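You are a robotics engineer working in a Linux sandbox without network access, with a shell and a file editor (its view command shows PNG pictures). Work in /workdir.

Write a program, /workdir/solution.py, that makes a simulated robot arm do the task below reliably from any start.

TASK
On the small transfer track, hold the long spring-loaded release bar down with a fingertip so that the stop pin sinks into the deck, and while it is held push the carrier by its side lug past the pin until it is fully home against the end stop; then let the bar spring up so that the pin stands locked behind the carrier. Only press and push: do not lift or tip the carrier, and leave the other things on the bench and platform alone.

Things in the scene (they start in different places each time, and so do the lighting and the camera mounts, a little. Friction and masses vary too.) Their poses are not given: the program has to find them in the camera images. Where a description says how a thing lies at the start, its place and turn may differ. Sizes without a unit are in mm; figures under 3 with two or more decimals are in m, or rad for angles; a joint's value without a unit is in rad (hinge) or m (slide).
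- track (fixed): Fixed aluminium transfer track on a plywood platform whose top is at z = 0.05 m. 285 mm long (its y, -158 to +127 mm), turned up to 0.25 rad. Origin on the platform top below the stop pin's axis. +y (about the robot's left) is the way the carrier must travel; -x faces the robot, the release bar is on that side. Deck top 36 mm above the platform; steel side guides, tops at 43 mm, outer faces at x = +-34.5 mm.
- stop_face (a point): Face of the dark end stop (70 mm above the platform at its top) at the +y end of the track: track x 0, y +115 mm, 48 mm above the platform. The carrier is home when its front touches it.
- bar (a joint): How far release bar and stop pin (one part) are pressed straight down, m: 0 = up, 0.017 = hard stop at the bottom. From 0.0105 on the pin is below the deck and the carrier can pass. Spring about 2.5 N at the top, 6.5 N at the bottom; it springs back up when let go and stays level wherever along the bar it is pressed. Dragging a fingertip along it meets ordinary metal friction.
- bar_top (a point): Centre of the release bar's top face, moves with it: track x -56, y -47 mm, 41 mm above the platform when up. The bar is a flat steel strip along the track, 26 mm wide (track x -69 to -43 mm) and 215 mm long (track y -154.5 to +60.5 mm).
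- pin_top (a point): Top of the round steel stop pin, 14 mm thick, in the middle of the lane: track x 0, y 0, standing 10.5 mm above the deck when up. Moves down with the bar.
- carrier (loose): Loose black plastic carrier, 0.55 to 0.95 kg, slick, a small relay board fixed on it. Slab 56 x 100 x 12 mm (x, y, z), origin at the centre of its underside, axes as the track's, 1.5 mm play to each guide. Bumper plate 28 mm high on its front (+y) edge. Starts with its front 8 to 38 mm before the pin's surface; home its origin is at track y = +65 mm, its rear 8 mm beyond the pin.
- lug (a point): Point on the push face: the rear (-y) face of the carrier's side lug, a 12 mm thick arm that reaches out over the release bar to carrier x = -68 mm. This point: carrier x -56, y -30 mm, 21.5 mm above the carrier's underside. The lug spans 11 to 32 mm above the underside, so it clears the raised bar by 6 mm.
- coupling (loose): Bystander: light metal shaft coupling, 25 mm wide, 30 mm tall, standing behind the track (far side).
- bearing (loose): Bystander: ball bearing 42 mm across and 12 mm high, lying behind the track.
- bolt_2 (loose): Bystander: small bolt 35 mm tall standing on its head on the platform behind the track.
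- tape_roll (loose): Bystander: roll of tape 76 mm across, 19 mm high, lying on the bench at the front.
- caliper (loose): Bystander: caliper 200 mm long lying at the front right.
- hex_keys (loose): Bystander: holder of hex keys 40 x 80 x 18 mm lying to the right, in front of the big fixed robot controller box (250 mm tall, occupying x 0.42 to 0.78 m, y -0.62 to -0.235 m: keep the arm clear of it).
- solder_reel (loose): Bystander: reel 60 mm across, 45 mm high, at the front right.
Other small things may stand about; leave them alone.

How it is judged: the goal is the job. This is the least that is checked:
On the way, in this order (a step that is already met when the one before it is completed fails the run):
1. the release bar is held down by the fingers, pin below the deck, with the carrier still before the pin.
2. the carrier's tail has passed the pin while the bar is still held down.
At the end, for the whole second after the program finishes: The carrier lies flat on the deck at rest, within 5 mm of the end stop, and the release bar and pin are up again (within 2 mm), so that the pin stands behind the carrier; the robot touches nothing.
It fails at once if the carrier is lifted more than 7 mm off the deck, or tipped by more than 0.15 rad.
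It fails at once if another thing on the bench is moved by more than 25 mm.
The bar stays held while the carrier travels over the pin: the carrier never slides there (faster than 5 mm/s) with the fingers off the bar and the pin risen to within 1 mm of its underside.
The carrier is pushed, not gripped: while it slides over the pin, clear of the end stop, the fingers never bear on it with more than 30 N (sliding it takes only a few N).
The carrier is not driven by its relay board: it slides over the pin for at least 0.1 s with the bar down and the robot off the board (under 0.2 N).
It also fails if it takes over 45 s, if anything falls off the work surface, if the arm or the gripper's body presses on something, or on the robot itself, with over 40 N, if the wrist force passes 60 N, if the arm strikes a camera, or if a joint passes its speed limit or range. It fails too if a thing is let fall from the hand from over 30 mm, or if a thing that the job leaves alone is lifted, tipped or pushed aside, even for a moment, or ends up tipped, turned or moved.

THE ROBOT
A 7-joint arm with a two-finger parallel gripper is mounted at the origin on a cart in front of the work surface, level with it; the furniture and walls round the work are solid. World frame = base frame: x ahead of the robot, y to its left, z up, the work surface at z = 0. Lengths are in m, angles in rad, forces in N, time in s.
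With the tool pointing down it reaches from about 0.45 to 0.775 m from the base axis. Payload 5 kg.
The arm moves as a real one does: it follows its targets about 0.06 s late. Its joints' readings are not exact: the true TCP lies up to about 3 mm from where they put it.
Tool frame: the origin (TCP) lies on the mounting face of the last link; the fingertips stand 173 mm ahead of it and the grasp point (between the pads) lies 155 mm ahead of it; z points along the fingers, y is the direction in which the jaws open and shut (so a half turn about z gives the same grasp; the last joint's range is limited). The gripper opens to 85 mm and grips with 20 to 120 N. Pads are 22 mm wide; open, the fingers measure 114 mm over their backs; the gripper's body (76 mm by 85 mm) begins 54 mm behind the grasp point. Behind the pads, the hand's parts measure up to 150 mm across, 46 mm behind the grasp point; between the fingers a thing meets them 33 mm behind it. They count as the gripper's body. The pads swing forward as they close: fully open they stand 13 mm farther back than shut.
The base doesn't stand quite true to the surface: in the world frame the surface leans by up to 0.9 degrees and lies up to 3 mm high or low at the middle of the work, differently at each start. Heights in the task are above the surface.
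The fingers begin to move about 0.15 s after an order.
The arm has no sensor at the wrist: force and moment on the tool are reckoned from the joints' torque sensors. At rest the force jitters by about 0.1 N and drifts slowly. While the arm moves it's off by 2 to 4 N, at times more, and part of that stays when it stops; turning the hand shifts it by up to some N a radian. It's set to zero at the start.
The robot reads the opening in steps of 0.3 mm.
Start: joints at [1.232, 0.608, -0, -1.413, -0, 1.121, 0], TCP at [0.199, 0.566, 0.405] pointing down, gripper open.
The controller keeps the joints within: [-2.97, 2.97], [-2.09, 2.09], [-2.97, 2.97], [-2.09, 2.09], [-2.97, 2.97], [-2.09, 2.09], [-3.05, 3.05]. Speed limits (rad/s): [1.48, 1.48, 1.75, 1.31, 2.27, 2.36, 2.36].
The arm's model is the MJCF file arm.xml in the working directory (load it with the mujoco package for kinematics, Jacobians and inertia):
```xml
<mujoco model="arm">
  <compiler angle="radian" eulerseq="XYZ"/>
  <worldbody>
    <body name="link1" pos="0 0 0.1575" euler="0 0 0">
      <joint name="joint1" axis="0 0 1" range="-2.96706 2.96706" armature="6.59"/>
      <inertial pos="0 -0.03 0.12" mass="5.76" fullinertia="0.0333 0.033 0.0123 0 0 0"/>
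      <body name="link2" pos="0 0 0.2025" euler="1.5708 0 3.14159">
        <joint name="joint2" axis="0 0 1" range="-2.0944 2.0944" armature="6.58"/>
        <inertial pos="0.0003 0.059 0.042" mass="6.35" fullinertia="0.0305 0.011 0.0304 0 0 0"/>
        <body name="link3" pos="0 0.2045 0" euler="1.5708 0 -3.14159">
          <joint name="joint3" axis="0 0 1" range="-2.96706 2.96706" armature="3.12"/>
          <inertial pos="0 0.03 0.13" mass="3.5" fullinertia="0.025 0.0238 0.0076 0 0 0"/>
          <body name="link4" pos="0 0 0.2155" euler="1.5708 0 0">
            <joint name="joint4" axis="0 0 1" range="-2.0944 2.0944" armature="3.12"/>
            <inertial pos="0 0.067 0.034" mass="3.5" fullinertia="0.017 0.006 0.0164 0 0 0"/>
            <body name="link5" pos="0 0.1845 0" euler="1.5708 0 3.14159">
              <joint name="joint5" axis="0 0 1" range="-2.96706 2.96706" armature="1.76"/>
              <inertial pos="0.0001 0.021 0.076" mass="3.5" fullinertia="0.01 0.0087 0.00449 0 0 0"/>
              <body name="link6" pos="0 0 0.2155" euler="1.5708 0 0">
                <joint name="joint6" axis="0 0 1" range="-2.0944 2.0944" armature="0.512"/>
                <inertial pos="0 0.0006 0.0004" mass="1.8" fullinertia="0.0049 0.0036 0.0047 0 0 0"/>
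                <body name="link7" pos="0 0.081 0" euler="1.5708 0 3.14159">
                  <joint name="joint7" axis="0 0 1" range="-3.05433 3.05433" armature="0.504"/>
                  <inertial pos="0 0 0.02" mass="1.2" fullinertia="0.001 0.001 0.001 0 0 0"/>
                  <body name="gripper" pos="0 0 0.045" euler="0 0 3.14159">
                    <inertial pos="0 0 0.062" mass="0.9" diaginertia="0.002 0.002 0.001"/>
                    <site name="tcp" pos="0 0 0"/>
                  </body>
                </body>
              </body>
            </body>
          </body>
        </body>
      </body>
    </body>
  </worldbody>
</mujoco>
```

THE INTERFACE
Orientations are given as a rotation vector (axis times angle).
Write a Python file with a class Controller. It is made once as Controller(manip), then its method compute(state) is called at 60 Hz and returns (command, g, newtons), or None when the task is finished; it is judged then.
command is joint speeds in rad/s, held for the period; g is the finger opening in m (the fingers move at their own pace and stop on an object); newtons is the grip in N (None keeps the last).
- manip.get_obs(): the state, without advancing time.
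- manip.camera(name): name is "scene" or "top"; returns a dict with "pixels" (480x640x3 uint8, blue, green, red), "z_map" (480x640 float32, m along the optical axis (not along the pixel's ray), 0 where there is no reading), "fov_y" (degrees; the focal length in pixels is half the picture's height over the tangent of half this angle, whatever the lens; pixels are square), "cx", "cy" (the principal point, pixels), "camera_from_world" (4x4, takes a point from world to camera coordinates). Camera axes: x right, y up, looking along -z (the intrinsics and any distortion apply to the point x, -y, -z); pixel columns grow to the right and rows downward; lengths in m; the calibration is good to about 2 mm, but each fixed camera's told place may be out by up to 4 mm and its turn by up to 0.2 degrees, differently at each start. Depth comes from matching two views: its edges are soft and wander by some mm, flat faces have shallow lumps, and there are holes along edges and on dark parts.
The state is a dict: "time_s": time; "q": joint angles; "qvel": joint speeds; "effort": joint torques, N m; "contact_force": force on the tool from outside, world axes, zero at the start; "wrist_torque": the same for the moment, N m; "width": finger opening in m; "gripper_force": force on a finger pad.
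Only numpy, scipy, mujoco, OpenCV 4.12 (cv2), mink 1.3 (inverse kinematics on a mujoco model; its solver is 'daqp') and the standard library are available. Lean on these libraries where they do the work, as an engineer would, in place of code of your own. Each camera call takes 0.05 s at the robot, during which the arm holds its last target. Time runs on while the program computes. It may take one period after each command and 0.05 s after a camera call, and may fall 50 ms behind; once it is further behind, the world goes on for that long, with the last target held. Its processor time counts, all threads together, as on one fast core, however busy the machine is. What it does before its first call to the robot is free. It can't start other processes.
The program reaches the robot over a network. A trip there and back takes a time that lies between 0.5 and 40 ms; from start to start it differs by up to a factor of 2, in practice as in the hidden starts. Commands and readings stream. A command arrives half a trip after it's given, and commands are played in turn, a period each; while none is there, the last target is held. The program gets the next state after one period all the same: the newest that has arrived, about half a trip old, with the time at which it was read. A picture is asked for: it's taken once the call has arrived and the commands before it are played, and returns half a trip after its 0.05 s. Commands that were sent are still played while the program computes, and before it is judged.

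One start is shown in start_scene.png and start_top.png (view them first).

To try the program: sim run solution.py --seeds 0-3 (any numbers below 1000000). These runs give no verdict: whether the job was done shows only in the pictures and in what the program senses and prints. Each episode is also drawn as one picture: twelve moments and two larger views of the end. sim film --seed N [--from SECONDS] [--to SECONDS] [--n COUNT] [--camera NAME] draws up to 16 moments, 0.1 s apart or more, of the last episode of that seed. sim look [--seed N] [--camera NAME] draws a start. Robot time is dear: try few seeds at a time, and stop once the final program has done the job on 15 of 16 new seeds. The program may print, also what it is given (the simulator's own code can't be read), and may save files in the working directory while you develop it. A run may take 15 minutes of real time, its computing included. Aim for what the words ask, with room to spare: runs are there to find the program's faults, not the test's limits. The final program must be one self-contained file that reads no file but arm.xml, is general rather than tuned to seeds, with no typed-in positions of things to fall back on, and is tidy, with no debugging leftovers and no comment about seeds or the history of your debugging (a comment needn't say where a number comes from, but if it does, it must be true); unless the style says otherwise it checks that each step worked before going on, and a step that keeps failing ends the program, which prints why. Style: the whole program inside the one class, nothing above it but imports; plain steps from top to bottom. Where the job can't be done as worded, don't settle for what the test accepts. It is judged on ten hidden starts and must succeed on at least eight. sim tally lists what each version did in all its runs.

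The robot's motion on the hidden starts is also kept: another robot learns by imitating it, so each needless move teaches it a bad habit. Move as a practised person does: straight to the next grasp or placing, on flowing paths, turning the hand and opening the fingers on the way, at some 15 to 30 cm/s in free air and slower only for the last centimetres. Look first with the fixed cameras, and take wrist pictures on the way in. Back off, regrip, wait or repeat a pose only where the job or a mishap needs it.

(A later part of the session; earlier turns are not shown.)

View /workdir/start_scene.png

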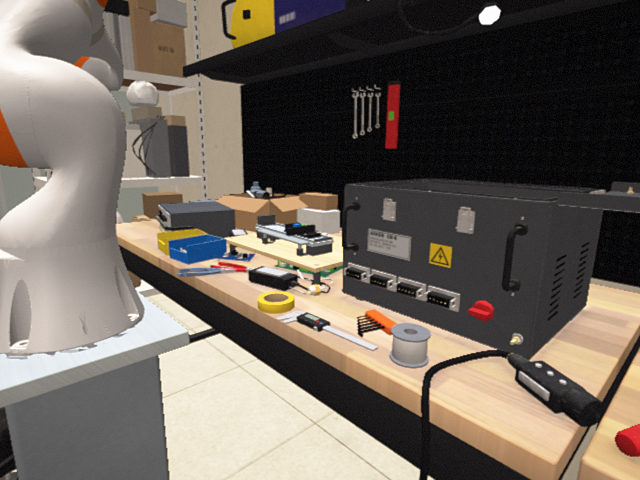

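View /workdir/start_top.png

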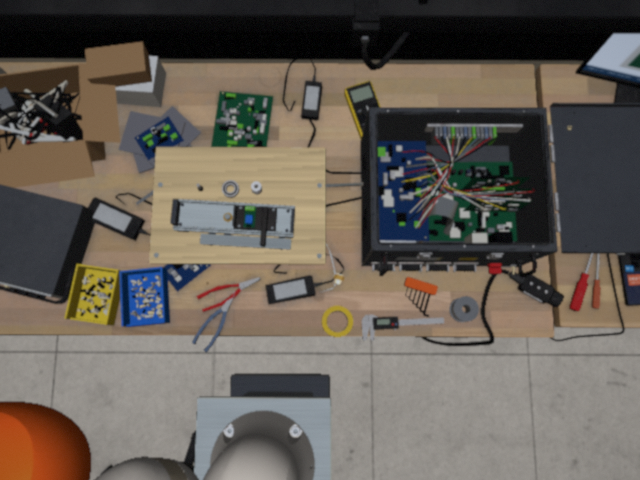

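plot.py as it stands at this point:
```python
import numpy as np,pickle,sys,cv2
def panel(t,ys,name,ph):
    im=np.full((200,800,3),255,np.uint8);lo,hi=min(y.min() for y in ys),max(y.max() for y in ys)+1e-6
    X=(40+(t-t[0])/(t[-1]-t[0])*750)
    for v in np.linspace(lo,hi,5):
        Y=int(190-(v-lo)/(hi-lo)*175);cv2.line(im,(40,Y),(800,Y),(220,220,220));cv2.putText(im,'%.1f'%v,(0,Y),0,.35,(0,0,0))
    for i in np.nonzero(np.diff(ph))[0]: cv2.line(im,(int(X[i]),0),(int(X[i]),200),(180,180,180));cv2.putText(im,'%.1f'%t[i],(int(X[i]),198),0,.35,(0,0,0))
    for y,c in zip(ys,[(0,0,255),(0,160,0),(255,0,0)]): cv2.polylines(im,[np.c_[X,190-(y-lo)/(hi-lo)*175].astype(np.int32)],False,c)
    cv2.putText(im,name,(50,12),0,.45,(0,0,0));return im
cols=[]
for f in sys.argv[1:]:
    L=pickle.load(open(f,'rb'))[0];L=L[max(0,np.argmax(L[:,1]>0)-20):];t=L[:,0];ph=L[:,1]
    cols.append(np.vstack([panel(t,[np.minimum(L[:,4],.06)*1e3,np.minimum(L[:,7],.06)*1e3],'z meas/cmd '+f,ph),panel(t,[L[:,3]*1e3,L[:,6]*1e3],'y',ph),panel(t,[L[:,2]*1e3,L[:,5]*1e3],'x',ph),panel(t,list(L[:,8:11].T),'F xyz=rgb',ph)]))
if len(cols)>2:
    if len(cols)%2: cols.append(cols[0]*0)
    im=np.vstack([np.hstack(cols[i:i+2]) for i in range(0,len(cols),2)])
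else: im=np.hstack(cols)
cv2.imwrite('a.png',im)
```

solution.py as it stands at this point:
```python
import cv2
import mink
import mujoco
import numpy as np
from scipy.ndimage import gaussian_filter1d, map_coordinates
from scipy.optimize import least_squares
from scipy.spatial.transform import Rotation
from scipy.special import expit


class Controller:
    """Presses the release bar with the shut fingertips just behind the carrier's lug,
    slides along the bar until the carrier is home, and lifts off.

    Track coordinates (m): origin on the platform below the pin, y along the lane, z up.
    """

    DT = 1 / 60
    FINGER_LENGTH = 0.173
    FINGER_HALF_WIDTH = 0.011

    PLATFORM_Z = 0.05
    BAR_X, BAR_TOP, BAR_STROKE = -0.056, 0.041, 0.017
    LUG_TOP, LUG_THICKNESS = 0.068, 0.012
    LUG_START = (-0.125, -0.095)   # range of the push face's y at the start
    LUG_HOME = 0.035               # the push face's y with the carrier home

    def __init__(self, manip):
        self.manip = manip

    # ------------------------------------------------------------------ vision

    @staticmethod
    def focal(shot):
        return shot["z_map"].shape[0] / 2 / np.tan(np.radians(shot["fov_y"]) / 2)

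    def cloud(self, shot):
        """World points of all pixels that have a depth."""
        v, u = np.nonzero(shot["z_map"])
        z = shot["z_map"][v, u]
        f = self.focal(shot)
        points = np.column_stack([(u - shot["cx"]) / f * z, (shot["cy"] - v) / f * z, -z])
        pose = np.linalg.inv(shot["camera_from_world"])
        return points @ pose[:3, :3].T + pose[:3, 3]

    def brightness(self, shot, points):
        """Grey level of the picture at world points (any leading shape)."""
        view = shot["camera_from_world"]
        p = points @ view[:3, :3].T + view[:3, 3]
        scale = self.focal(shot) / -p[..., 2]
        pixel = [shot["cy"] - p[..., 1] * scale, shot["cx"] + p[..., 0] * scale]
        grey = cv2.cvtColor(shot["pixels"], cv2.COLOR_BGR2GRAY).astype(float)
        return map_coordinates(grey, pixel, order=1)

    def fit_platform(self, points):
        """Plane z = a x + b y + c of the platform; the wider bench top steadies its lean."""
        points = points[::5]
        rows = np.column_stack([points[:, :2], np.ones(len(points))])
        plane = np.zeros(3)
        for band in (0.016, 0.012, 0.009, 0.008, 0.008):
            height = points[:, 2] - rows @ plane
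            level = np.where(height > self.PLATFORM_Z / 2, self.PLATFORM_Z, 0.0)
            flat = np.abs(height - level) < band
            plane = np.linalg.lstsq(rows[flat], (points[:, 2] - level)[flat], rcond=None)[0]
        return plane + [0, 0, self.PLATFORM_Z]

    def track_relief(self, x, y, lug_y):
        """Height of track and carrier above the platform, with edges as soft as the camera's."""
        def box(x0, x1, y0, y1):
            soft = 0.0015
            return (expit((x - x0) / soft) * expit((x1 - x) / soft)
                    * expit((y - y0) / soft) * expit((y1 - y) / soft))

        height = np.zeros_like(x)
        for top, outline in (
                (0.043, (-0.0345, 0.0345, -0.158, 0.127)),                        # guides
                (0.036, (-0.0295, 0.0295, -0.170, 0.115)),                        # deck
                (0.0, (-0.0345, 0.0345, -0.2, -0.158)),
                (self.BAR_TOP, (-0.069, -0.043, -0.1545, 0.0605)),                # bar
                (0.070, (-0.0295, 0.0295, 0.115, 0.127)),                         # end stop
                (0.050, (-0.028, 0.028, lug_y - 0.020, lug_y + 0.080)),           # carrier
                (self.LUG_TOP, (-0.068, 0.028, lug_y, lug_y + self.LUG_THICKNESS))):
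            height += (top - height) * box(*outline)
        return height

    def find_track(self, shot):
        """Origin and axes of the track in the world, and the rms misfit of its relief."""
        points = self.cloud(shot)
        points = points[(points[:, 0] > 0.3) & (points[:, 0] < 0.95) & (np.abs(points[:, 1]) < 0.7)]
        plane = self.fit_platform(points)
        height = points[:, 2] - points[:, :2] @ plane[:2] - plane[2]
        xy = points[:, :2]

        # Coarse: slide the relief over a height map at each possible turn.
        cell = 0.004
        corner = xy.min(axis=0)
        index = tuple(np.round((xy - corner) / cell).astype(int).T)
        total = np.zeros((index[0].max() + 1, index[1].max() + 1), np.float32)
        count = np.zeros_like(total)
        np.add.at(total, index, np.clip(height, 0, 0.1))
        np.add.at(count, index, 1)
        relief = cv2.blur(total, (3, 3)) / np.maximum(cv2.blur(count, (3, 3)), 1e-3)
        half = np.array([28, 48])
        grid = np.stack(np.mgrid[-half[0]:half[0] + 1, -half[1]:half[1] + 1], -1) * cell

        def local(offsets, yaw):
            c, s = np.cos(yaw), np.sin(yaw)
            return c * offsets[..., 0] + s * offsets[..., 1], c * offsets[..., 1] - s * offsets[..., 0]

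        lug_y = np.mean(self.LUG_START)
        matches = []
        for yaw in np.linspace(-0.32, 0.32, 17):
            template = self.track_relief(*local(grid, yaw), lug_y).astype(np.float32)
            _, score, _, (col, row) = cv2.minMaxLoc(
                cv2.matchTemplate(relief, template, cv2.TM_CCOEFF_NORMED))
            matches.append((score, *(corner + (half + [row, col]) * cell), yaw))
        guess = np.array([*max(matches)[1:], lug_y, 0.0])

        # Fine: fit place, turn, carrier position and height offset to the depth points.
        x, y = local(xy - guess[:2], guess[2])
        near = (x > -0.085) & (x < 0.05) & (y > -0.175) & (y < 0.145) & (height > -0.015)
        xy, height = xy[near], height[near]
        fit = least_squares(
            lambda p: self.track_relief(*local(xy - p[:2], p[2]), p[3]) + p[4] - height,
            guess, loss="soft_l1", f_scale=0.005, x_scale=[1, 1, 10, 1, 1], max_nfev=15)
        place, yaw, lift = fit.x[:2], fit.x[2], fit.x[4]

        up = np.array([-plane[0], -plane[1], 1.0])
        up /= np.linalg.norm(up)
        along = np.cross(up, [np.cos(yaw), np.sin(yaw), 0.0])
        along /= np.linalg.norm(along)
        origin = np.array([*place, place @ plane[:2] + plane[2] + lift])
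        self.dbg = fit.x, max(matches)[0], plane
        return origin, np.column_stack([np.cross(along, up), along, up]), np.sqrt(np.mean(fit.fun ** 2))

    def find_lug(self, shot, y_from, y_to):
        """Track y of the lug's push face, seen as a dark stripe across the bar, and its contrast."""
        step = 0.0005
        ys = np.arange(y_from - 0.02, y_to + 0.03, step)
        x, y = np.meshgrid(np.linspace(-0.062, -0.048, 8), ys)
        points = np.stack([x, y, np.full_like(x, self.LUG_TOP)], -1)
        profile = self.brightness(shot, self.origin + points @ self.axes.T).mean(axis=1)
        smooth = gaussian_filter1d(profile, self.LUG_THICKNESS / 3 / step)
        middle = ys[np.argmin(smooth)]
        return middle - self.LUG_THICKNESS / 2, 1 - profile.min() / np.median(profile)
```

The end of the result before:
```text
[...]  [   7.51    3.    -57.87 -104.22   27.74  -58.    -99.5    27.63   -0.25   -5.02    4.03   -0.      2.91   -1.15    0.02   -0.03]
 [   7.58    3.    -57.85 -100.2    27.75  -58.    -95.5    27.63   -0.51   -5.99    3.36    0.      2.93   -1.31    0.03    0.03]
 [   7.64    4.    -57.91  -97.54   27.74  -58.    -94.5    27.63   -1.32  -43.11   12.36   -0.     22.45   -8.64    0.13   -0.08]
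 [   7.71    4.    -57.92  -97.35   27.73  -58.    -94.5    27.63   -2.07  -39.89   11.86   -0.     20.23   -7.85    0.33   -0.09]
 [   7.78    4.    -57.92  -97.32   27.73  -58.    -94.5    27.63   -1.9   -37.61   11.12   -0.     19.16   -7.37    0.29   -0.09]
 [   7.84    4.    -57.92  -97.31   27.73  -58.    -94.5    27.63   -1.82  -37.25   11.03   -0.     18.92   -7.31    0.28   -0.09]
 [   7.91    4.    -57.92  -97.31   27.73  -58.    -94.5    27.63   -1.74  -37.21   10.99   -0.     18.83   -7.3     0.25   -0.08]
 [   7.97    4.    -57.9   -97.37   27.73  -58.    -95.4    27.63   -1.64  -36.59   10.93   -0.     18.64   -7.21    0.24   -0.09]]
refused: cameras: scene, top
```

```bash
cd /workdir; python - <<'E'
s=open('exp.py').read()
a=s.index("        self.ph=1\n");b=s.index("    # -------")
s=s[:a]+'''        y0=self.goal[1]
        def go(p,v):
            while np.linalg.norm(p-self.goal)>1e-6:
                d=p-self.goal;n=np.linalg.norm(d)
                yield self.move(d/n*min(v,n/self.DT))
        for x,y in [(-58,y0),(-62,y0),(-66,y0),(-70,y0),(-74,y0),(-78,y0),(-82,y0),(-54,y0),(-50,y0),(-46,y0),(-58,-.14),(-58,-.15)]:
            yield from go(np.array([x/1000,y,0.044]),0.08)
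            for i in range(6): yield self.move([0,0,0])
            self.ph=1;touch=None;f0=self.force()
            while self.goal[2]>0.015 and self.state['gripper_force']<4.2 and self.force()[2]-f0[2]<13:
                if touch is None and self.state['gripper_force']>.5: touch=self.tip()[2]
                yield self.move([0,0,-.014])
            for i in range(8): yield self.move([0,0,0])
            print(x,round(y,3),touch,round(self.tip()[2],4),(self.force()-f0).round(1),round(self.state['gripper_force'],2))
            self.ph=2
            yield from go(np.array([x/1000,y,0.044]),0.08)
'''+s[b:]
open('probe.py','w').write(s)
E
sim run probe.py --seeds 0
```

```text
seed 0: ran (29.4 s, 0.15 s of it while the program computed)
  peaks (forces smoothed over 0.04 s; joint_speed as a share of its limit): {'wrist_N': 31.56, 'joint_speed': 0.35}
  printed:
    [0.63219013 0.08705983 0.05929227] 0.008778804525837089 -0.09949999999999995 0.8009991903737336
    -58 -0.124 0.03684062718898227 0.0249 [-5.3 -1.8 24.9] 12.14
    -62 -0.124 0.03683956474594532 0.0194 [-8.3 -0.8 31.6] 14.96
    -66 -0.124 0.03683924663711754 0.0194 [-7.1 -0.6 32.2] 15.03
    -70 -0.124 0.03683978366113115 0.0194 [-8.5 -1.2 32.5] 15.09
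    -74 -0.124 0.03683866535977435 0.0194 [-8.2 -3.  31. ] 14.86
    -78 -0.124 0.03683843137317384 0.0194 [-5.4 -2.6 29.2] 13.95
    -82 -0.124 0.03683879070873374 0.0193 [-5.8 -1.5 28.9] 11.94
    -54 -0.124 0.03683933238528141 0.032 [-6.5 -0.4 25.3] 12.38
    -50 -0.124 0.03683620799073674 0.0321 [-8.4  0.2 31.5] 16.32
    -46 -0.124 None 0.0386 [-4.9 -3.2 27.7] 12.93
    -58 -0.14 0.03684012142587748 0.025 [-8.9 -1.3 29.5] 12.86
    -58 -0.15 0.03683987211522889 0.025 [-7.9 -1.9 29.5] 13.24
seed 0 drawn, picture: /workdir/pics/film_9_0.png
1 run
```

```bash
cd /workdir; python - <<'E'
import pickle,numpy as np,glob
np.set_printoptions(precision=2,suppress=True,linewidth=200,threshold=100000)
L=pickle.load(open('data/l592_86.pkl','rb'))[0];L[:,2:8]*=1000
c=[0,1,3,4,6,7,8,9,10,12]
print(L[(L[:,0]>7.7)&(L[:,0]<11)][::6][:,c]);print(L[(L[:,0]>11)&(L[:,0]<12.6)][::2][:,c])
E
```

```text
[[   7.71    3.   -120.5    26.84 -115.5    26.57    3.19   -7.33    6.32    2.89]
 [   7.81    3.   -114.5    26.84 -109.5    26.57    2.77   -7.84    6.1     2.88]
 [   7.91    3.   -108.5    26.84 -103.5    26.57    1.58   -8.05    4.99    2.88]
 [   8.01    3.   -102.49   26.84  -97.5    26.57    3.45   -8.11    5.74    2.88]
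 [   8.11    3.    -96.49   26.84  -91.5    26.57    2.65   -7.85    6.37    2.88]
 [   8.21    3.    -90.49   26.85  -85.5    26.57    2.9    -6.93    5.89    2.94]
 [   8.31    3.    -84.51   26.85  -79.5    26.57    2.05   -9.14    5.87    2.99]
 [   8.41    3.    -78.49   26.84  -73.5    26.57    2.39   -6.26    5.21    2.9 ]
 [   8.51    3.    -72.47   26.83  -67.5    26.57    2.13   -7.57    6.07    2.88]
 [   8.61    3.    -66.46   26.82  -61.5    26.57    1.97   -6.28    5.88    2.88]
 [   8.71    3.    -60.46   26.82  -55.5    26.57    2.22   -7.85    6.09    2.88]
 [   8.81    3.    -54.46   26.81  -49.5    26.57    1.93   -7.36    6.54    2.87]
 [   8.91    3.    -48.45   26.81  -43.5    26.57    1.35   -8.39    5.86    2.87]
 [   9.01    3.    -42.45   26.81  -37.5    26.57    3.73   -8.12    4.55    2.87]
 [   9.11    3.    -36.44   26.8   -31.5    26.57    0.8    -8.98    6.04    2.87]
 [   9.21    3.    -30.44   26.8   -25.5    26.57    2.37   -7.32    6.81    2.87]
 [   9.31    3.    -24.43   26.79  -19.5    26.57    2.33   -5.94    5.22    2.87]
 [   9.41    3.    -18.43   26.79  -13.5    26.57    2.23   -7.39    4.44    2.86]
 [   9.51    3.    -12.43   26.79   -7.5    26.57    2.74   -7.41    6.91    2.86]
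 [   9.61    3.     -6.42   26.79   -1.5    26.57    2.29   -7.29    6.98    2.86]
 [   9.71    3.     -0.42   26.78    4.5    26.57    3.09   -6.41    6.04    2.86]
 [   9.81    3.      4.92   26.78    6.33   26.57    0.17   -5.43    6.06    2.9 ]
 [   9.91    3.      6.11   26.78    7.33   26.57    0.26   -7.5     4.99    2.86]
 [  10.01    3.      7.02   26.78    8.33   26.57    1.14   -8.22    4.56    2.86]
 [  10.11    3.      8.01   26.78    9.33   26.57    1.63   -8.34    5.73    2.86]
 [  10.21    3.      9.01   26.78   10.33   26.57    3.15   -9.05    5.24    2.86]
 [  10.31    3.     10.01   26.78   11.33   26.57    3.03   -8.22    5.24    2.86]
 [  10.41    3.     11.01   26.78   12.33   26.57    2.69   -8.75    6.04    2.86]
 [  10.51    3.     12.01   26.78   13.33   26.57    3.86   -7.2     6.61    2.86]
 [  10.61    3.     13.01   26.77   14.33   26.57    4.03   -7.72    5.04    2.86]
 [  10.71    3.     14.01   26.77   15.33   26.57    3.08   -7.96    5.27    2.86]
 [  10.81    3.     15.01   26.77   16.33   26.57    3.53   -8.56    5.83    2.86]
 [  10.91    3.     16.01   26.77   17.33   26.57    3.84   -7.8     5.48    2.86]]
[[ 11.01   3.    17.02  26.77  18.33  26.57   3.96  -7.75   5.41   2.86]
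 [ 11.04   3.    17.35  26.77  18.67  26.57   4.07  -7.1    4.74   2.86]
 [ 11.07   3.    17.66  26.77  19.    26.57   3.92 -10.74   5.39   2.86]
 [ 11.11   3.    17.8   26.78  19.33  26.57   3.52 -14.08   4.79   2.86]
 [ 11.14   3.    17.91  26.78  19.67  26.57   3.21 -17.52   4.85   2.85]
 [ 11.18   4.    18.01  26.79  19.83  26.57   3.1  -20.65   5.9    2.85]
 [ 11.21   4.    18.11  26.8   19.83  26.57   2.53 -23.77   5.9    2.85]
 [ 11.24   4.    18.14  26.8   19.83  26.57   2.38 -23.7    5.44   2.85]
 [ 11.28   4.    18.14  26.8   19.83  26.57   2.4  -23.33   5.46   2.86]
 [ 11.31   4.    18.14  26.8   19.83  26.57   2.48 -23.23   5.42   2.88]
 [ 11.34   4.    18.14  26.8   19.83  26.57   2.43 -23.11   5.46   2.88]
 [ 11.38   4.    18.14  26.8   19.83  26.57   2.62 -23.08   5.53   2.89]
 [ 11.41   4.    18.14  26.8   19.83  26.57   2.51 -23.08   5.51   2.89]
 [ 11.44   4.    18.14  26.8   19.83  26.57   2.49 -23.13   5.55   2.9 ]
 [ 11.47   4.    18.13  26.8   19.83  26.57   2.46 -23.13   5.58   2.9 ]
 [ 11.51   4.    18.14  26.8   19.53  26.57   2.52 -23.12   5.57   2.9 ]
 [ 11.54   4.    18.08  26.8   18.93  26.57   2.44 -22.2    5.37   2.92]
 [ 11.57   4.    17.93  26.8   18.33  26.57   2.83 -16.42   5.05   3.05]
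 [ 11.61   4.    17.78  26.79  17.73  26.57   2.72  -9.26   4.92   3.06]
 [ 11.64   4.    17.64  26.78  17.13  26.57   2.62  -3.03   5.36   3.06]
 [ 11.68   4.    17.49  26.76  16.53  26.57   2.62   2.03   4.94   3.06]
 [ 11.71   4.    17.27  26.76  15.93  26.57   2.19   5.72   4.83   3.06]
 [ 11.74   4.    16.93  26.75  15.33  26.57   2.81   7.18   4.63   3.06]
 [ 11.78   4.    16.44  26.74  14.73  26.57   1.77   7.57   3.96   3.06]
 [ 11.81   4.    15.88  26.74  14.13  26.57   1.24   7.28   4.77   3.06]
 [ 11.84   5.    15.29  26.74  13.83  27.23   1.04   6.34   5.69   3.06]
 [ 11.88   5.    14.71  26.79  13.83  28.57   2.37   6.1    3.34   2.83]
 [ 11.91   5.    14.32  27.34  13.83  29.9    3.03   6.56   2.91   2.71]
 [ 11.94   5.    14.2   28.45  13.83  31.23   2.32   5.9    3.99   2.58]
 [ 11.97   5.    14.19  29.76  13.83  32.57   2.22   6.36   4.04   2.43]
 [ 12.01   5.    14.18  31.11  13.83  33.9    2.24   5.82   2.67   2.27]
 [ 12.04   5.    14.17  32.46  13.83  35.23   1.85   5.08   3.     2.11]
 [ 12.07   5.    14.16  33.8   13.83  36.57   2.36   5.01   3.08   1.95]
 [ 12.11   5.    14.13  35.13  13.83  37.9    1.86   5.02   1.81   1.79]
 [ 12.14   5.    14.11  36.46  13.83  39.23   2.15   4.79   1.31   1.63]
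 [ 12.18   5.    14.09  37.79  13.83  40.57   2.84   4.93  -0.     1.47]
 [ 12.21   5.    14.06  39.12  13.83  41.9    2.81   4.59   0.94   1.31]
 [ 12.24   5.    14.04  40.45  13.83  43.23   2.01   5.16   0.78   1.15]
 [ 12.28   5.    13.98  41.76  13.83  44.57   1.4    1.93  -1.1    0.  ]
 [ 12.31   5.    13.89  43.06  13.83  45.9    1.9    1.5   -0.25   0.  ]
 [ 12.34   5.    13.85  44.37  13.83  47.23   2.24   1.24  -1.31   0.  ]
 [ 12.38   5.    13.84  45.7   13.83  48.57   0.91   1.73  -1.96   0.  ]
 [ 12.41   5.    13.83  47.03  13.83  49.9    1.73   1.59  -1.1    0.  ]
 [ 12.44   5.    13.83  48.36  13.83  51.23   0.63   1.34   0.08   0.  ]
 [ 12.47   5.    13.83  49.7   13.83  52.57   2.28   2.42  -0.52   0.  ]
 [ 12.51   5.    13.83  51.03  13.83  54.9    1.96   2.65   0.37   0.  ]
 [ 12.54   5.    13.84  52.44  13.83  58.23   2.1    2.    -2.87   0.  ]
 [ 12.57   5.    13.85  54.6   13.83  61.57   1.3    3.59  -2.55   0.  ]]
```

```bash
cd /workdir; cat > solution.py <<'E'
import cv2
import mink
import mujoco
import numpy as np
from scipy.interpolate import BPoly
from scipy.ndimage import gaussian_filter1d, map_coordinates
from scipy.optimize import least_squares
from scipy.spatial.transform import Rotation
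from scipy.special import expit


class Controller:
    """Presses the release bar with the shut fingertips just behind the carrier's lug,
    slides along the bar until the lug has carried the carrier home, and lifts off.

    Lengths are in m, in the track's frame unless said otherwise: origin on the platform
    below the pin, y along the lane, z up.
    """

    DT = 1 / 60
    ATTEMPTS = 3

    # The hand
    FINGER_LENGTH = 0.173
    FINGER_HALF_WIDTH = 0.0135     # along the track, at the height of the lug
    GRIP = 40.0                    # N
    PAD_TOUCH = 0.5                # N on a pad: the fingertips are on something
    ACCELERATION = 0.4             # m/s^2

    # The track
    PLATFORM_Z = 0.05
    BAR_TOP = 0.041
    LUG_TOP, LUG_THICKNESS = 0.068, 0.012
    LUG_START = (-0.125, -0.095)   # range of the push face's y at the start
    LUG_HOME = 0.035               # the push face's y with the carrier home

    # The fingertips' path
    PRESS_X = -0.0635              # outer half of the bar: the fingers' backs must clear the guide
    PRESS_DEPTH = 0.0143           # between pin below the deck (0.0105) and hard stop (0.017)
    LUG_GAP = 0.011
    SIGHT_ERROR = 0.012            # how far a thing may be from where the camera puts it

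    def __init__(self, manip):
        self.manip = manip
        model = mujoco.MjModel.from_xml_path("arm.xml")
        self.commanded = mink.Configuration(model)
        self.measured = mink.Configuration(model)
        self.hand_task = mink.FrameTask("tcp", "site", position_cost=1.0, orientation_cost=0.5)
        self.elbow_task = mink.PostureTask(model, cost=[0, 0, 0.02, 0, 0, 0, 0])
        self.elbow_task.set_target(np.zeros(7))
        top_speeds = [1.48, 1.48, 1.75, 1.31, 2.27, 2.36, 2.36]
        self.limits = [
            mink.ConfigurationLimit(model),
            mink.VelocityLimit(model, {f"joint{i + 1}": 0.7 * v for i, v in enumerate(top_speeds)})]
        self.steps = self.job()

    def compute(self, state):
        self.state = state
        return next(self.steps, None)

    # ---------------------------------------------------------------- the job

    def job(self):
        lug_y = self.look()
        if lug_y is None:
            print("Stopped: the top camera does not show the track and the carrier's lug.")
            return

        spot = np.array([self.PRESS_X, lug_y - self.FINGER_HALF_WIDTH - self.LUG_GAP])
        yield from self.approach(spot)

        for attempt in range(1, self.ATTEMPTS + 1):
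            fault = yield from self.press_bar()
            if not fault:
                fault = yield from self.push_home()
            bar_up = yield from self.lift_off()
            if not fault and not bar_up:
                fault = "the bar did not come back up", (0, 0)
            if not fault:
                print("Done: the carrier is home and the pin is up behind it.")
                return

            reason, shift = fault
            print(f"Attempt {attempt}: {reason}.")
            if attempt < self.ATTEMPTS:
                yield from self.move_to(self.goal + [*shift, 0], 0.1)
                yield from self.move_to([*self.goal[:2], self.BAR_TOP + self.SIGHT_ERROR], 0.05)
        print(f"Stopped: {reason}.")

    def look(self):
        """Sets the track's frame; returns the y of the lug's push face, or None."""
        for _ in range(self.ATTEMPTS):
            shots = [self.manip.camera("top") for _ in range(2)]
            self.origin, self.axes, match = self.find_track(np.vstack([self.cloud(s) for s in shots]))
            lug_y, contrast = self.find_lug(shots[-1])
            if match > 0.7 and contrast > 0.25:
                print(f"Track at {self.origin.round(3)} (match {match:.2f}), lug at y = {lug_y * 1e3:.0f} mm.")
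                return lug_y
        return None

    def approach(self, spot):
        """One sweep round the base that ends coming straight down above a spot on the bar."""
        # Fingers down, jaws across the track: their flat sides face the lug.
        self.turn = self.axes @ np.array([[0, 1, 0], [1, 0, 0], [0, 0, -1]])
        self.goal = np.array([*spot, self.BAR_TOP + self.SIGHT_ERROR])
        self.velocity = np.array([0, 0, -0.03])
        self.commanded.update(self.state["q"])
        start, start_turn = self.fingertips(self.commanded)
        swing = Rotation.from_matrix(self.turn @ start_turn.T).as_rotvec()

        end, up = self.origin + self.axes @ self.goal, self.axes[:, 2]
        x, y, z = np.transpose([start, end + 0.14 * up, end + 0.09 * up, end])
        curve = BPoly(np.column_stack([np.hypot(x, y), np.arctan2(y, x), z])[:, None], [0, 1])
        shares = np.linspace(0, 1, 600)
        radius, bearing, z = curve(shares).T
        path = np.array([radius * np.cos(bearing), radius * np.sin(bearing), z])
        run = np.r_[0, np.cumsum(np.linalg.norm(np.diff(path), axis=0))]

        done = time = 0.0
        while done < run[-1]:
            time += self.DT
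            cruise = 0.28 * np.sin(np.pi / 2 * min(time / 0.7, 1)) ** 2
            braking = np.sqrt(self.velocity[2] ** 2 + 2 * 0.3 * (run[-1] - done))
            done += min(cruise, braking) * self.DT
            turned = 1 - (1 - np.interp(done, run, shares)) ** 3
            yield self.command(np.array([np.interp(done, run, c) for c in path]),
                               Rotation.from_rotvec(swing * turned).as_matrix() @ start_turn)

    def press_bar(self):
        """Feels for the bar and presses it down. Returns None, or (reason, xy shift to try)."""
        self.bar_z = None
        free = self.force()[2]
        above = self.tip()[2]
        while self.state["gripper_force"] < self.PAD_TOUCH:
            above = self.tip()[2]
            if self.force()[2] - free > 12:
                self.halt()
                return "the fingers came down on the lug", (0, -0.008)
            if above < self.BAR_TOP - self.SIGHT_ERROR:
                return "the fingertips missed the bar", (0.008, 0)
            yield self.move([0, 0, -0.03])
        self.bar_z = (above + self.tip()[2]) / 2

        bottom = self.bar_z - self.PRESS_DEPTH
        for _ in range(round(2 / self.DT)):
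            if self.force()[2] - free > 14:
                self.halt()
                return "the fingers came down on the guide", (-0.007, 0)
            if self.tip()[2] < bottom + 0.0015:
                print(f"Bar met at z = {self.bar_z * 1e3:.1f} mm and held down.")
                return None
            yield self.move([0, 0, max(15 * (bottom - self.goal[2]), -0.02)])
        return "the bar would not go down", (0, 0)

    def push_home(self):
        """Slides along the held bar to the end stop. Returns None, or (reason, xy shift to try)."""
        home = self.LUG_HOME - self.FINGER_HALF_WIDTH
        level = self.bar_z - self.PRESS_DEPTH
        start = self.force()
        drag = []
        while self.tip()[1] < home + self.SIGHT_ERROR:
            force = self.force() - start
            if self.state["gripper_force"] < self.PAD_TOUCH:
                self.halt()
                return "the fingertips slipped off the bar", (0.007, -0.003)

            # Something solid is met when the push rises well above its recent level.
            drag.append(-force[1])
            usual = np.median(drag[-45:]) if len(drag) > 15 else 12
            if drag[-1] > usual + 7:
                self.halt()
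                if self.tip()[1] < home - self.SIGHT_ERROR:
                    return "the carrier stuck short of the end stop", (0, -0.003)
                print(f"End stop met {(self.tip()[1] - home) * 1e3:+.1f} mm from where it was seen.")
                return None

            # Give way to the bar's hard stop and to the side guide, should either be touched.
            if force[2] > 7:
                level += 0.003 * self.DT
            sideways = -0.005 if force[0] < -8 else 0.0
            to_creep = max(home - 0.008 - self.goal[1], 0)
            speed = min(0.08, np.sqrt(0.014 ** 2 + 2 * 0.15 * to_creep))
            yield self.move([sideways, speed, 15 * (level - self.goal[2])])
        return "the end stop was not met", (0.007, self.LUG_START[0] - self.LUG_HOME - 0.02)

    def lift_off(self):
        """Eases off the lug and rises. Returns whether the bar followed the fingertips up."""
        clear_y = self.goal[1] - 0.004
        top = self.LUG_TOP + 0.035
        followed = -np.inf
        while self.goal[2] < top - 0.0003:
            touching = self.state["gripper_force"] > self.PAD_TOUCH
            if touching:
                followed = self.tip()[2]
            back = max(12 * (clear_y - self.goal[1]), -0.03)
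            rise = min(0.05 if touching else 0.15, np.sqrt(self.ACCELERATION * (top - self.goal[2])))
            yield self.move([0, back, rise if self.goal[1] < clear_y + 0.002 else 0])
        while self.velocity.any():
            yield self.move([0, 0, 0])
        if self.bar_z is None:
            return False
        # A pin caught under the carrier would keep the bar 0.0105 down.
        print(f"Bar left the fingertips {(followed - self.bar_z) * 1e3:+.1f} mm from where it was met.")
        return followed > self.bar_z - 0.005

    # ---------------------------------------------------------------- the arm

    def fingertips(self, configuration):
        """World position of the shut fingertips, and the tool's axes."""
        pose = configuration.get_transform_frame_to_world("tcp", "site").as_matrix()
        return pose[:3, 3] + self.FINGER_LENGTH * pose[:3, 2], pose[:3, :3]

    def tip(self):
        self.measured.update(self.state["q"])
        return (self.fingertips(self.measured)[0] - self.origin) @ self.axes

    def force(self):
        return self.state["contact_force"] @ self.axes

    def command(self, tip, turn):
        """One period's command that takes the shut fingertips to a world pose."""
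        self.hand_task.set_target(mink.SE3.from_rotation_and_translation(
            mink.SO3.from_matrix(turn), tip - self.FINGER_LENGTH * turn[:, 2]))
        speeds = mink.solve_ik(self.commanded, [self.hand_task, self.elbow_task], self.DT,
                               "daqp", damping=1e-6, limits=self.limits)
        self.commanded.integrate_inplace(speeds, self.DT)
        return speeds, 0.0, self.GRIP

    def move(self, velocity):
        """One period's command that eases the fingertips towards a velocity."""
        most = self.ACCELERATION * self.DT
        self.velocity = self.velocity + np.clip(velocity - self.velocity, -most, most)
        self.goal = self.goal + self.velocity * self.DT
        return self.command(self.origin + self.axes @ self.goal, self.turn)

    def move_to(self, point, speed):
        while (distance := np.linalg.norm(point - self.goal)) > 0.0005:
            yield self.move((point - self.goal) * min(speed / distance, 6))

    def halt(self):
        """Stops dead, giving up the lead that the target has over the arm."""
        self.velocity = np.zeros(3)
        self.goal = self.tip()

    # ---------------------------------------------------------------- the camera

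    @staticmethod
    def focal_length(shot):
        return shot["z_map"].shape[0] / 2 / np.tan(np.radians(shot["fov_y"]) / 2)

    def cloud(self, shot):
        """World points of the bench and the low things on it, within the arm's reach."""
        row, col = np.nonzero(shot["z_map"])
        depth = shot["z_map"][row, col]
        scale = depth / self.focal_length(shot)
        points = np.column_stack([(col - shot["cx"]) * scale, (shot["cy"] - row) * scale, -depth])
        pose = np.linalg.inv(shot["camera_from_world"])
        points = points @ pose[:3, :3].T + pose[:3, 3]
        return points[np.all((points > [0.3, -0.7, -0.04]) & (points < [0.95, 0.7, 0.16]), axis=1)]

    def brightness(self, shot, points):
        """Grey level of the picture at world points."""
        view = shot["camera_from_world"]
        p = points @ view[:3, :3].T + view[:3, 3]
        scale = self.focal_length(shot) / -p[..., 2]
        pixel = [shot["cy"] - p[..., 1] * scale, shot["cx"] + p[..., 0] * scale]
        grey = cv2.cvtColor(shot["pixels"], cv2.COLOR_BGR2GRAY).astype(float)
        return map_coordinates(grey, pixel, order=1)

    def fit_platform(self, points):
        """World plane z = a x + b y + c of the platform; the wider bench top steadies its lean."""
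        rows = np.column_stack([points[:, :2], np.ones(len(points))])
        plane = np.zeros(3)
        for band in (0.016, 0.012, 0.009, 0.008, 0.008):
            height = points[:, 2] - rows @ plane
            level = np.where(height > self.PLATFORM_Z / 2, self.PLATFORM_Z, 0.0)
            flat = np.abs(height - level) < band
            plane = np.linalg.lstsq(rows[flat], (points[:, 2] - level)[flat], rcond=None)[0]
        return plane + [0, 0, self.PLATFORM_Z]

    def relief(self, offsets, yaw, lug_y):
        """Height of the turned track and its carrier, with soft edges, at world xy offsets from the pin."""
        x = offsets @ [np.cos(yaw), np.sin(yaw)]
        y = offsets @ [-np.sin(yaw), np.cos(yaw)]
        soft = 0.0015
        height = np.zeros_like(x)
        for top, x0, x1, y0, y1 in (
                (0.037, -0.0345, 0.0345, -0.158, 0.127),                            # deck and guides
                (self.BAR_TOP, -0.069, -0.043, -0.1545, 0.0605),                    # bar
                (0.070, -0.0295, 0.0295, 0.115, 0.127),                             # end stop
                (0.050, -0.028, 0.028, lug_y - 0.020, lug_y + 0.080),               # carrier
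                (self.LUG_TOP, -0.068, 0.028, lug_y, lug_y + self.LUG_THICKNESS)):  # lug
            inside = (expit((x - x0) / soft) * expit((x1 - x) / soft)
                      * expit((y - y0) / soft) * expit((y1 - y) / soft))
            height += (top - height) * inside
        return height

    def find_track(self, points):
        """The track's origin and axes in the world, and how well its relief matches (0 to 1)."""
        plane = self.fit_platform(points[::7])
        xy = points[:, :2]
        height = points[:, 2] - xy @ plane[:2] - plane[2]

        # Coarse: slide the relief over a height map at each possible turn.
        cell = 0.004
        corner = xy.min(axis=0)
        index = tuple(np.round((xy - corner) / cell).astype(int).T)
        total = np.zeros((index[0].max() + 1, index[1].max() + 1))
        count = np.zeros_like(total)
        np.add.at(total, index, np.maximum(height, 0))
        np.add.at(count, index, 1.0)
        height_map = np.float32(cv2.blur(total, (3, 3)) / np.maximum(cv2.blur(count, (3, 3)), 1e-3))
        half = np.array([28, 48])
        grid = np.stack(np.mgrid[-half[0]:half[0] + 1, -half[1]:half[1] + 1], axis=-1) * cell
        lug_y = np.mean(self.LUG_START)
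        matches = []
        for yaw in np.linspace(-0.32, 0.32, 17):
            scores = cv2.matchTemplate(height_map, np.float32(self.relief(grid, yaw, lug_y)),
                                       cv2.TM_CCOEFF_NORMED)
            _, score, _, (col, row) = cv2.minMaxLoc(scores)
            matches.append((score, corner + (half + [row, col]) * cell, yaw))
        match, place, yaw = max(matches, key=lambda m: m[0])

        # Fine: fit place, turn, carrier position and height to the points round the track.
        local = (xy - place) @ Rotation.from_euler("z", yaw).as_matrix()[:2, :2]
        near = np.all((local > [-0.085, -0.175]) & (local < [0.05, 0.145]), axis=1) & (height > -0.015)
        xy, height = xy[near], height[near]
        fit = least_squares(lambda p: self.relief(xy - p[:2], p[2], p[3]) + p[4] - height,
                            [*place, yaw, lug_y, 0.0], loss="soft_l1", f_scale=0.005,
                            x_scale=[1, 1, 10, 1, 1], xtol=1e-4, max_nfev=10)
        place, (yaw, _, lift) = fit.x[:2], fit.x[2:]

        up = np.array([-plane[0], -plane[1], 1.0])
        up /= np.linalg.norm(up)
        along = np.cross(up, [np.cos(yaw), np.sin(yaw), 0.0])
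        along /= np.linalg.norm(along)
        origin = np.array([*place, place @ plane[:2] + plane[2] + lift])
        return origin, np.column_stack([np.cross(along, up), along, up]), match

    def find_lug(self, shot):
        """The y of the lug's push face, seen as a dark stripe across the bar, and its contrast."""
        step = 0.0005
        ys = np.arange(self.LUG_START[0] - 0.015, self.LUG_START[1] + 0.03, step)
        x, y = np.meshgrid(np.linspace(-0.062, -0.048, 8), ys)
        points = np.stack([x, y, np.full_like(x, self.LUG_TOP)], axis=-1)
        profile = self.brightness(shot, self.origin + points @ self.axes.T).mean(axis=1)
        middle = ys[np.argmin(gaussian_filter1d(profile, self.LUG_THICKNESS / 3 / step))]
        return middle - self.LUG_THICKNESS / 2, 1 - profile.min() / np.median(profile)
E
cat > mkdev.py <<'E'
import sys
s=open('solution.py').read()
s+='''
Base=Controller
class Controller(Base):
    def __init__(s,m):
        Base.__init__(s,m); s.log=[]; s.ph=0
    def press_bar(s):
        s.ph+=1; return (yield from Base.press_bar(s))
    def push_home(s):
        s.ph+=1; r=yield from Base.push_home(s)
        if PROBE:
            for dz in (0,.003,.003,.003,.003,.003,.005):
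                yield from s.move_to(s.goal+[0,-.005,0],.03)
                yield from s.move_to(s.goal+[0,0,dz],.03)
                f=[]
                while len(f)<12 or s.force()[1]>f[11]-7:
                    f.append(s.force()[1]); yield s.move([0,.008,0])
                print('depth',round((s.bar_z-s.tip()[2])*1e3,1),'y',round(s.tip()[1]*1e3,1),s.state['gripper_force']); s.halt()
        return r
    def lift_off(s):
        s.ph+=1; return (yield from Base.lift_off(s))
    def job(s):
        yield from Base.job(s)
        s.ph+=1
        import pickle
        L=np.array(s.log)
        yield from s.move_to(s.goal+[0,0,.1],.2)
        yield from s.move_to(s.goal+[-.05,.33,0],.3)
        for i in range(10): yield s.move([0,0,0])
        pickle.dump((L,s.manip.camera('top'),s.origin,s.axes),open('data/d%.0f_%.0f.pkl'%tuple(s.origin[:2]*1000),'wb'))
    def compute(s,state):
        r=Base.compute(s,state)
        if r is not None: s.log.append([state['time_s'],s.ph,*s.tip(),*((s.fingertips(s.commanded)[0]-s.origin)@s.axes),*s.force(),state['width'],state['gripper_force']])
        return r
PROBE=%s
'''.replace('%s\n','@@\n').replace('@@',sys.argv[1])
if len(sys.argv)>2: s+=sys.argv[2]+'\n'
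open('dev.py','w').write(s)
E
sed -i "s/panel(t,list(L\[:,8:11\].T),'F xyz=rgb',ph)/&,panel(t,[np.minimum(L[:,12],5)],'pad',ph)/; s/panel(t,\[L\[:,2\]\*1e3,L\[:,5\]\*1e3\],'x',ph),//" plot.py
python mkdev.py True; sim run dev.py --seeds 1
```

```text
seed 1: ran (23.19 s, 0.13 s of it while the program computed)
  peaks (forces smoothed over 0.04 s; joint_speed as a share of its limit): {'wrist_N': 16.46, 'joint_speed': 0.39}
  printed:
    Track at [0.592 0.086 0.05 ] (match 0.95), lug at y = -112 mm.
    Bar met at z = 41.4 mm and held down.
    End stop met -3.5 mm from where it was seen.
    depth 13.9 y 17.8 2.7650479855947196
    depth 11.2 y 18.7 4.560640937418173
    depth 8.6 y 18.7 4.714853099867469
    depth 6.0 y 18.7 5.3763186489231884
    depth 3.4 y 18.7 4.385062884539366
    depth 0.8 y 18.6 4.06749686866533
    depth -3.8 y 18.6 3.8198278200667346
    Bar left the fingertips +3.8 mm from where it was met.
    Done: the carrier is home and the pin is up behind it.
seed 1 drawn, picture: /workdir/pics/film_10_1.png
1 run
```

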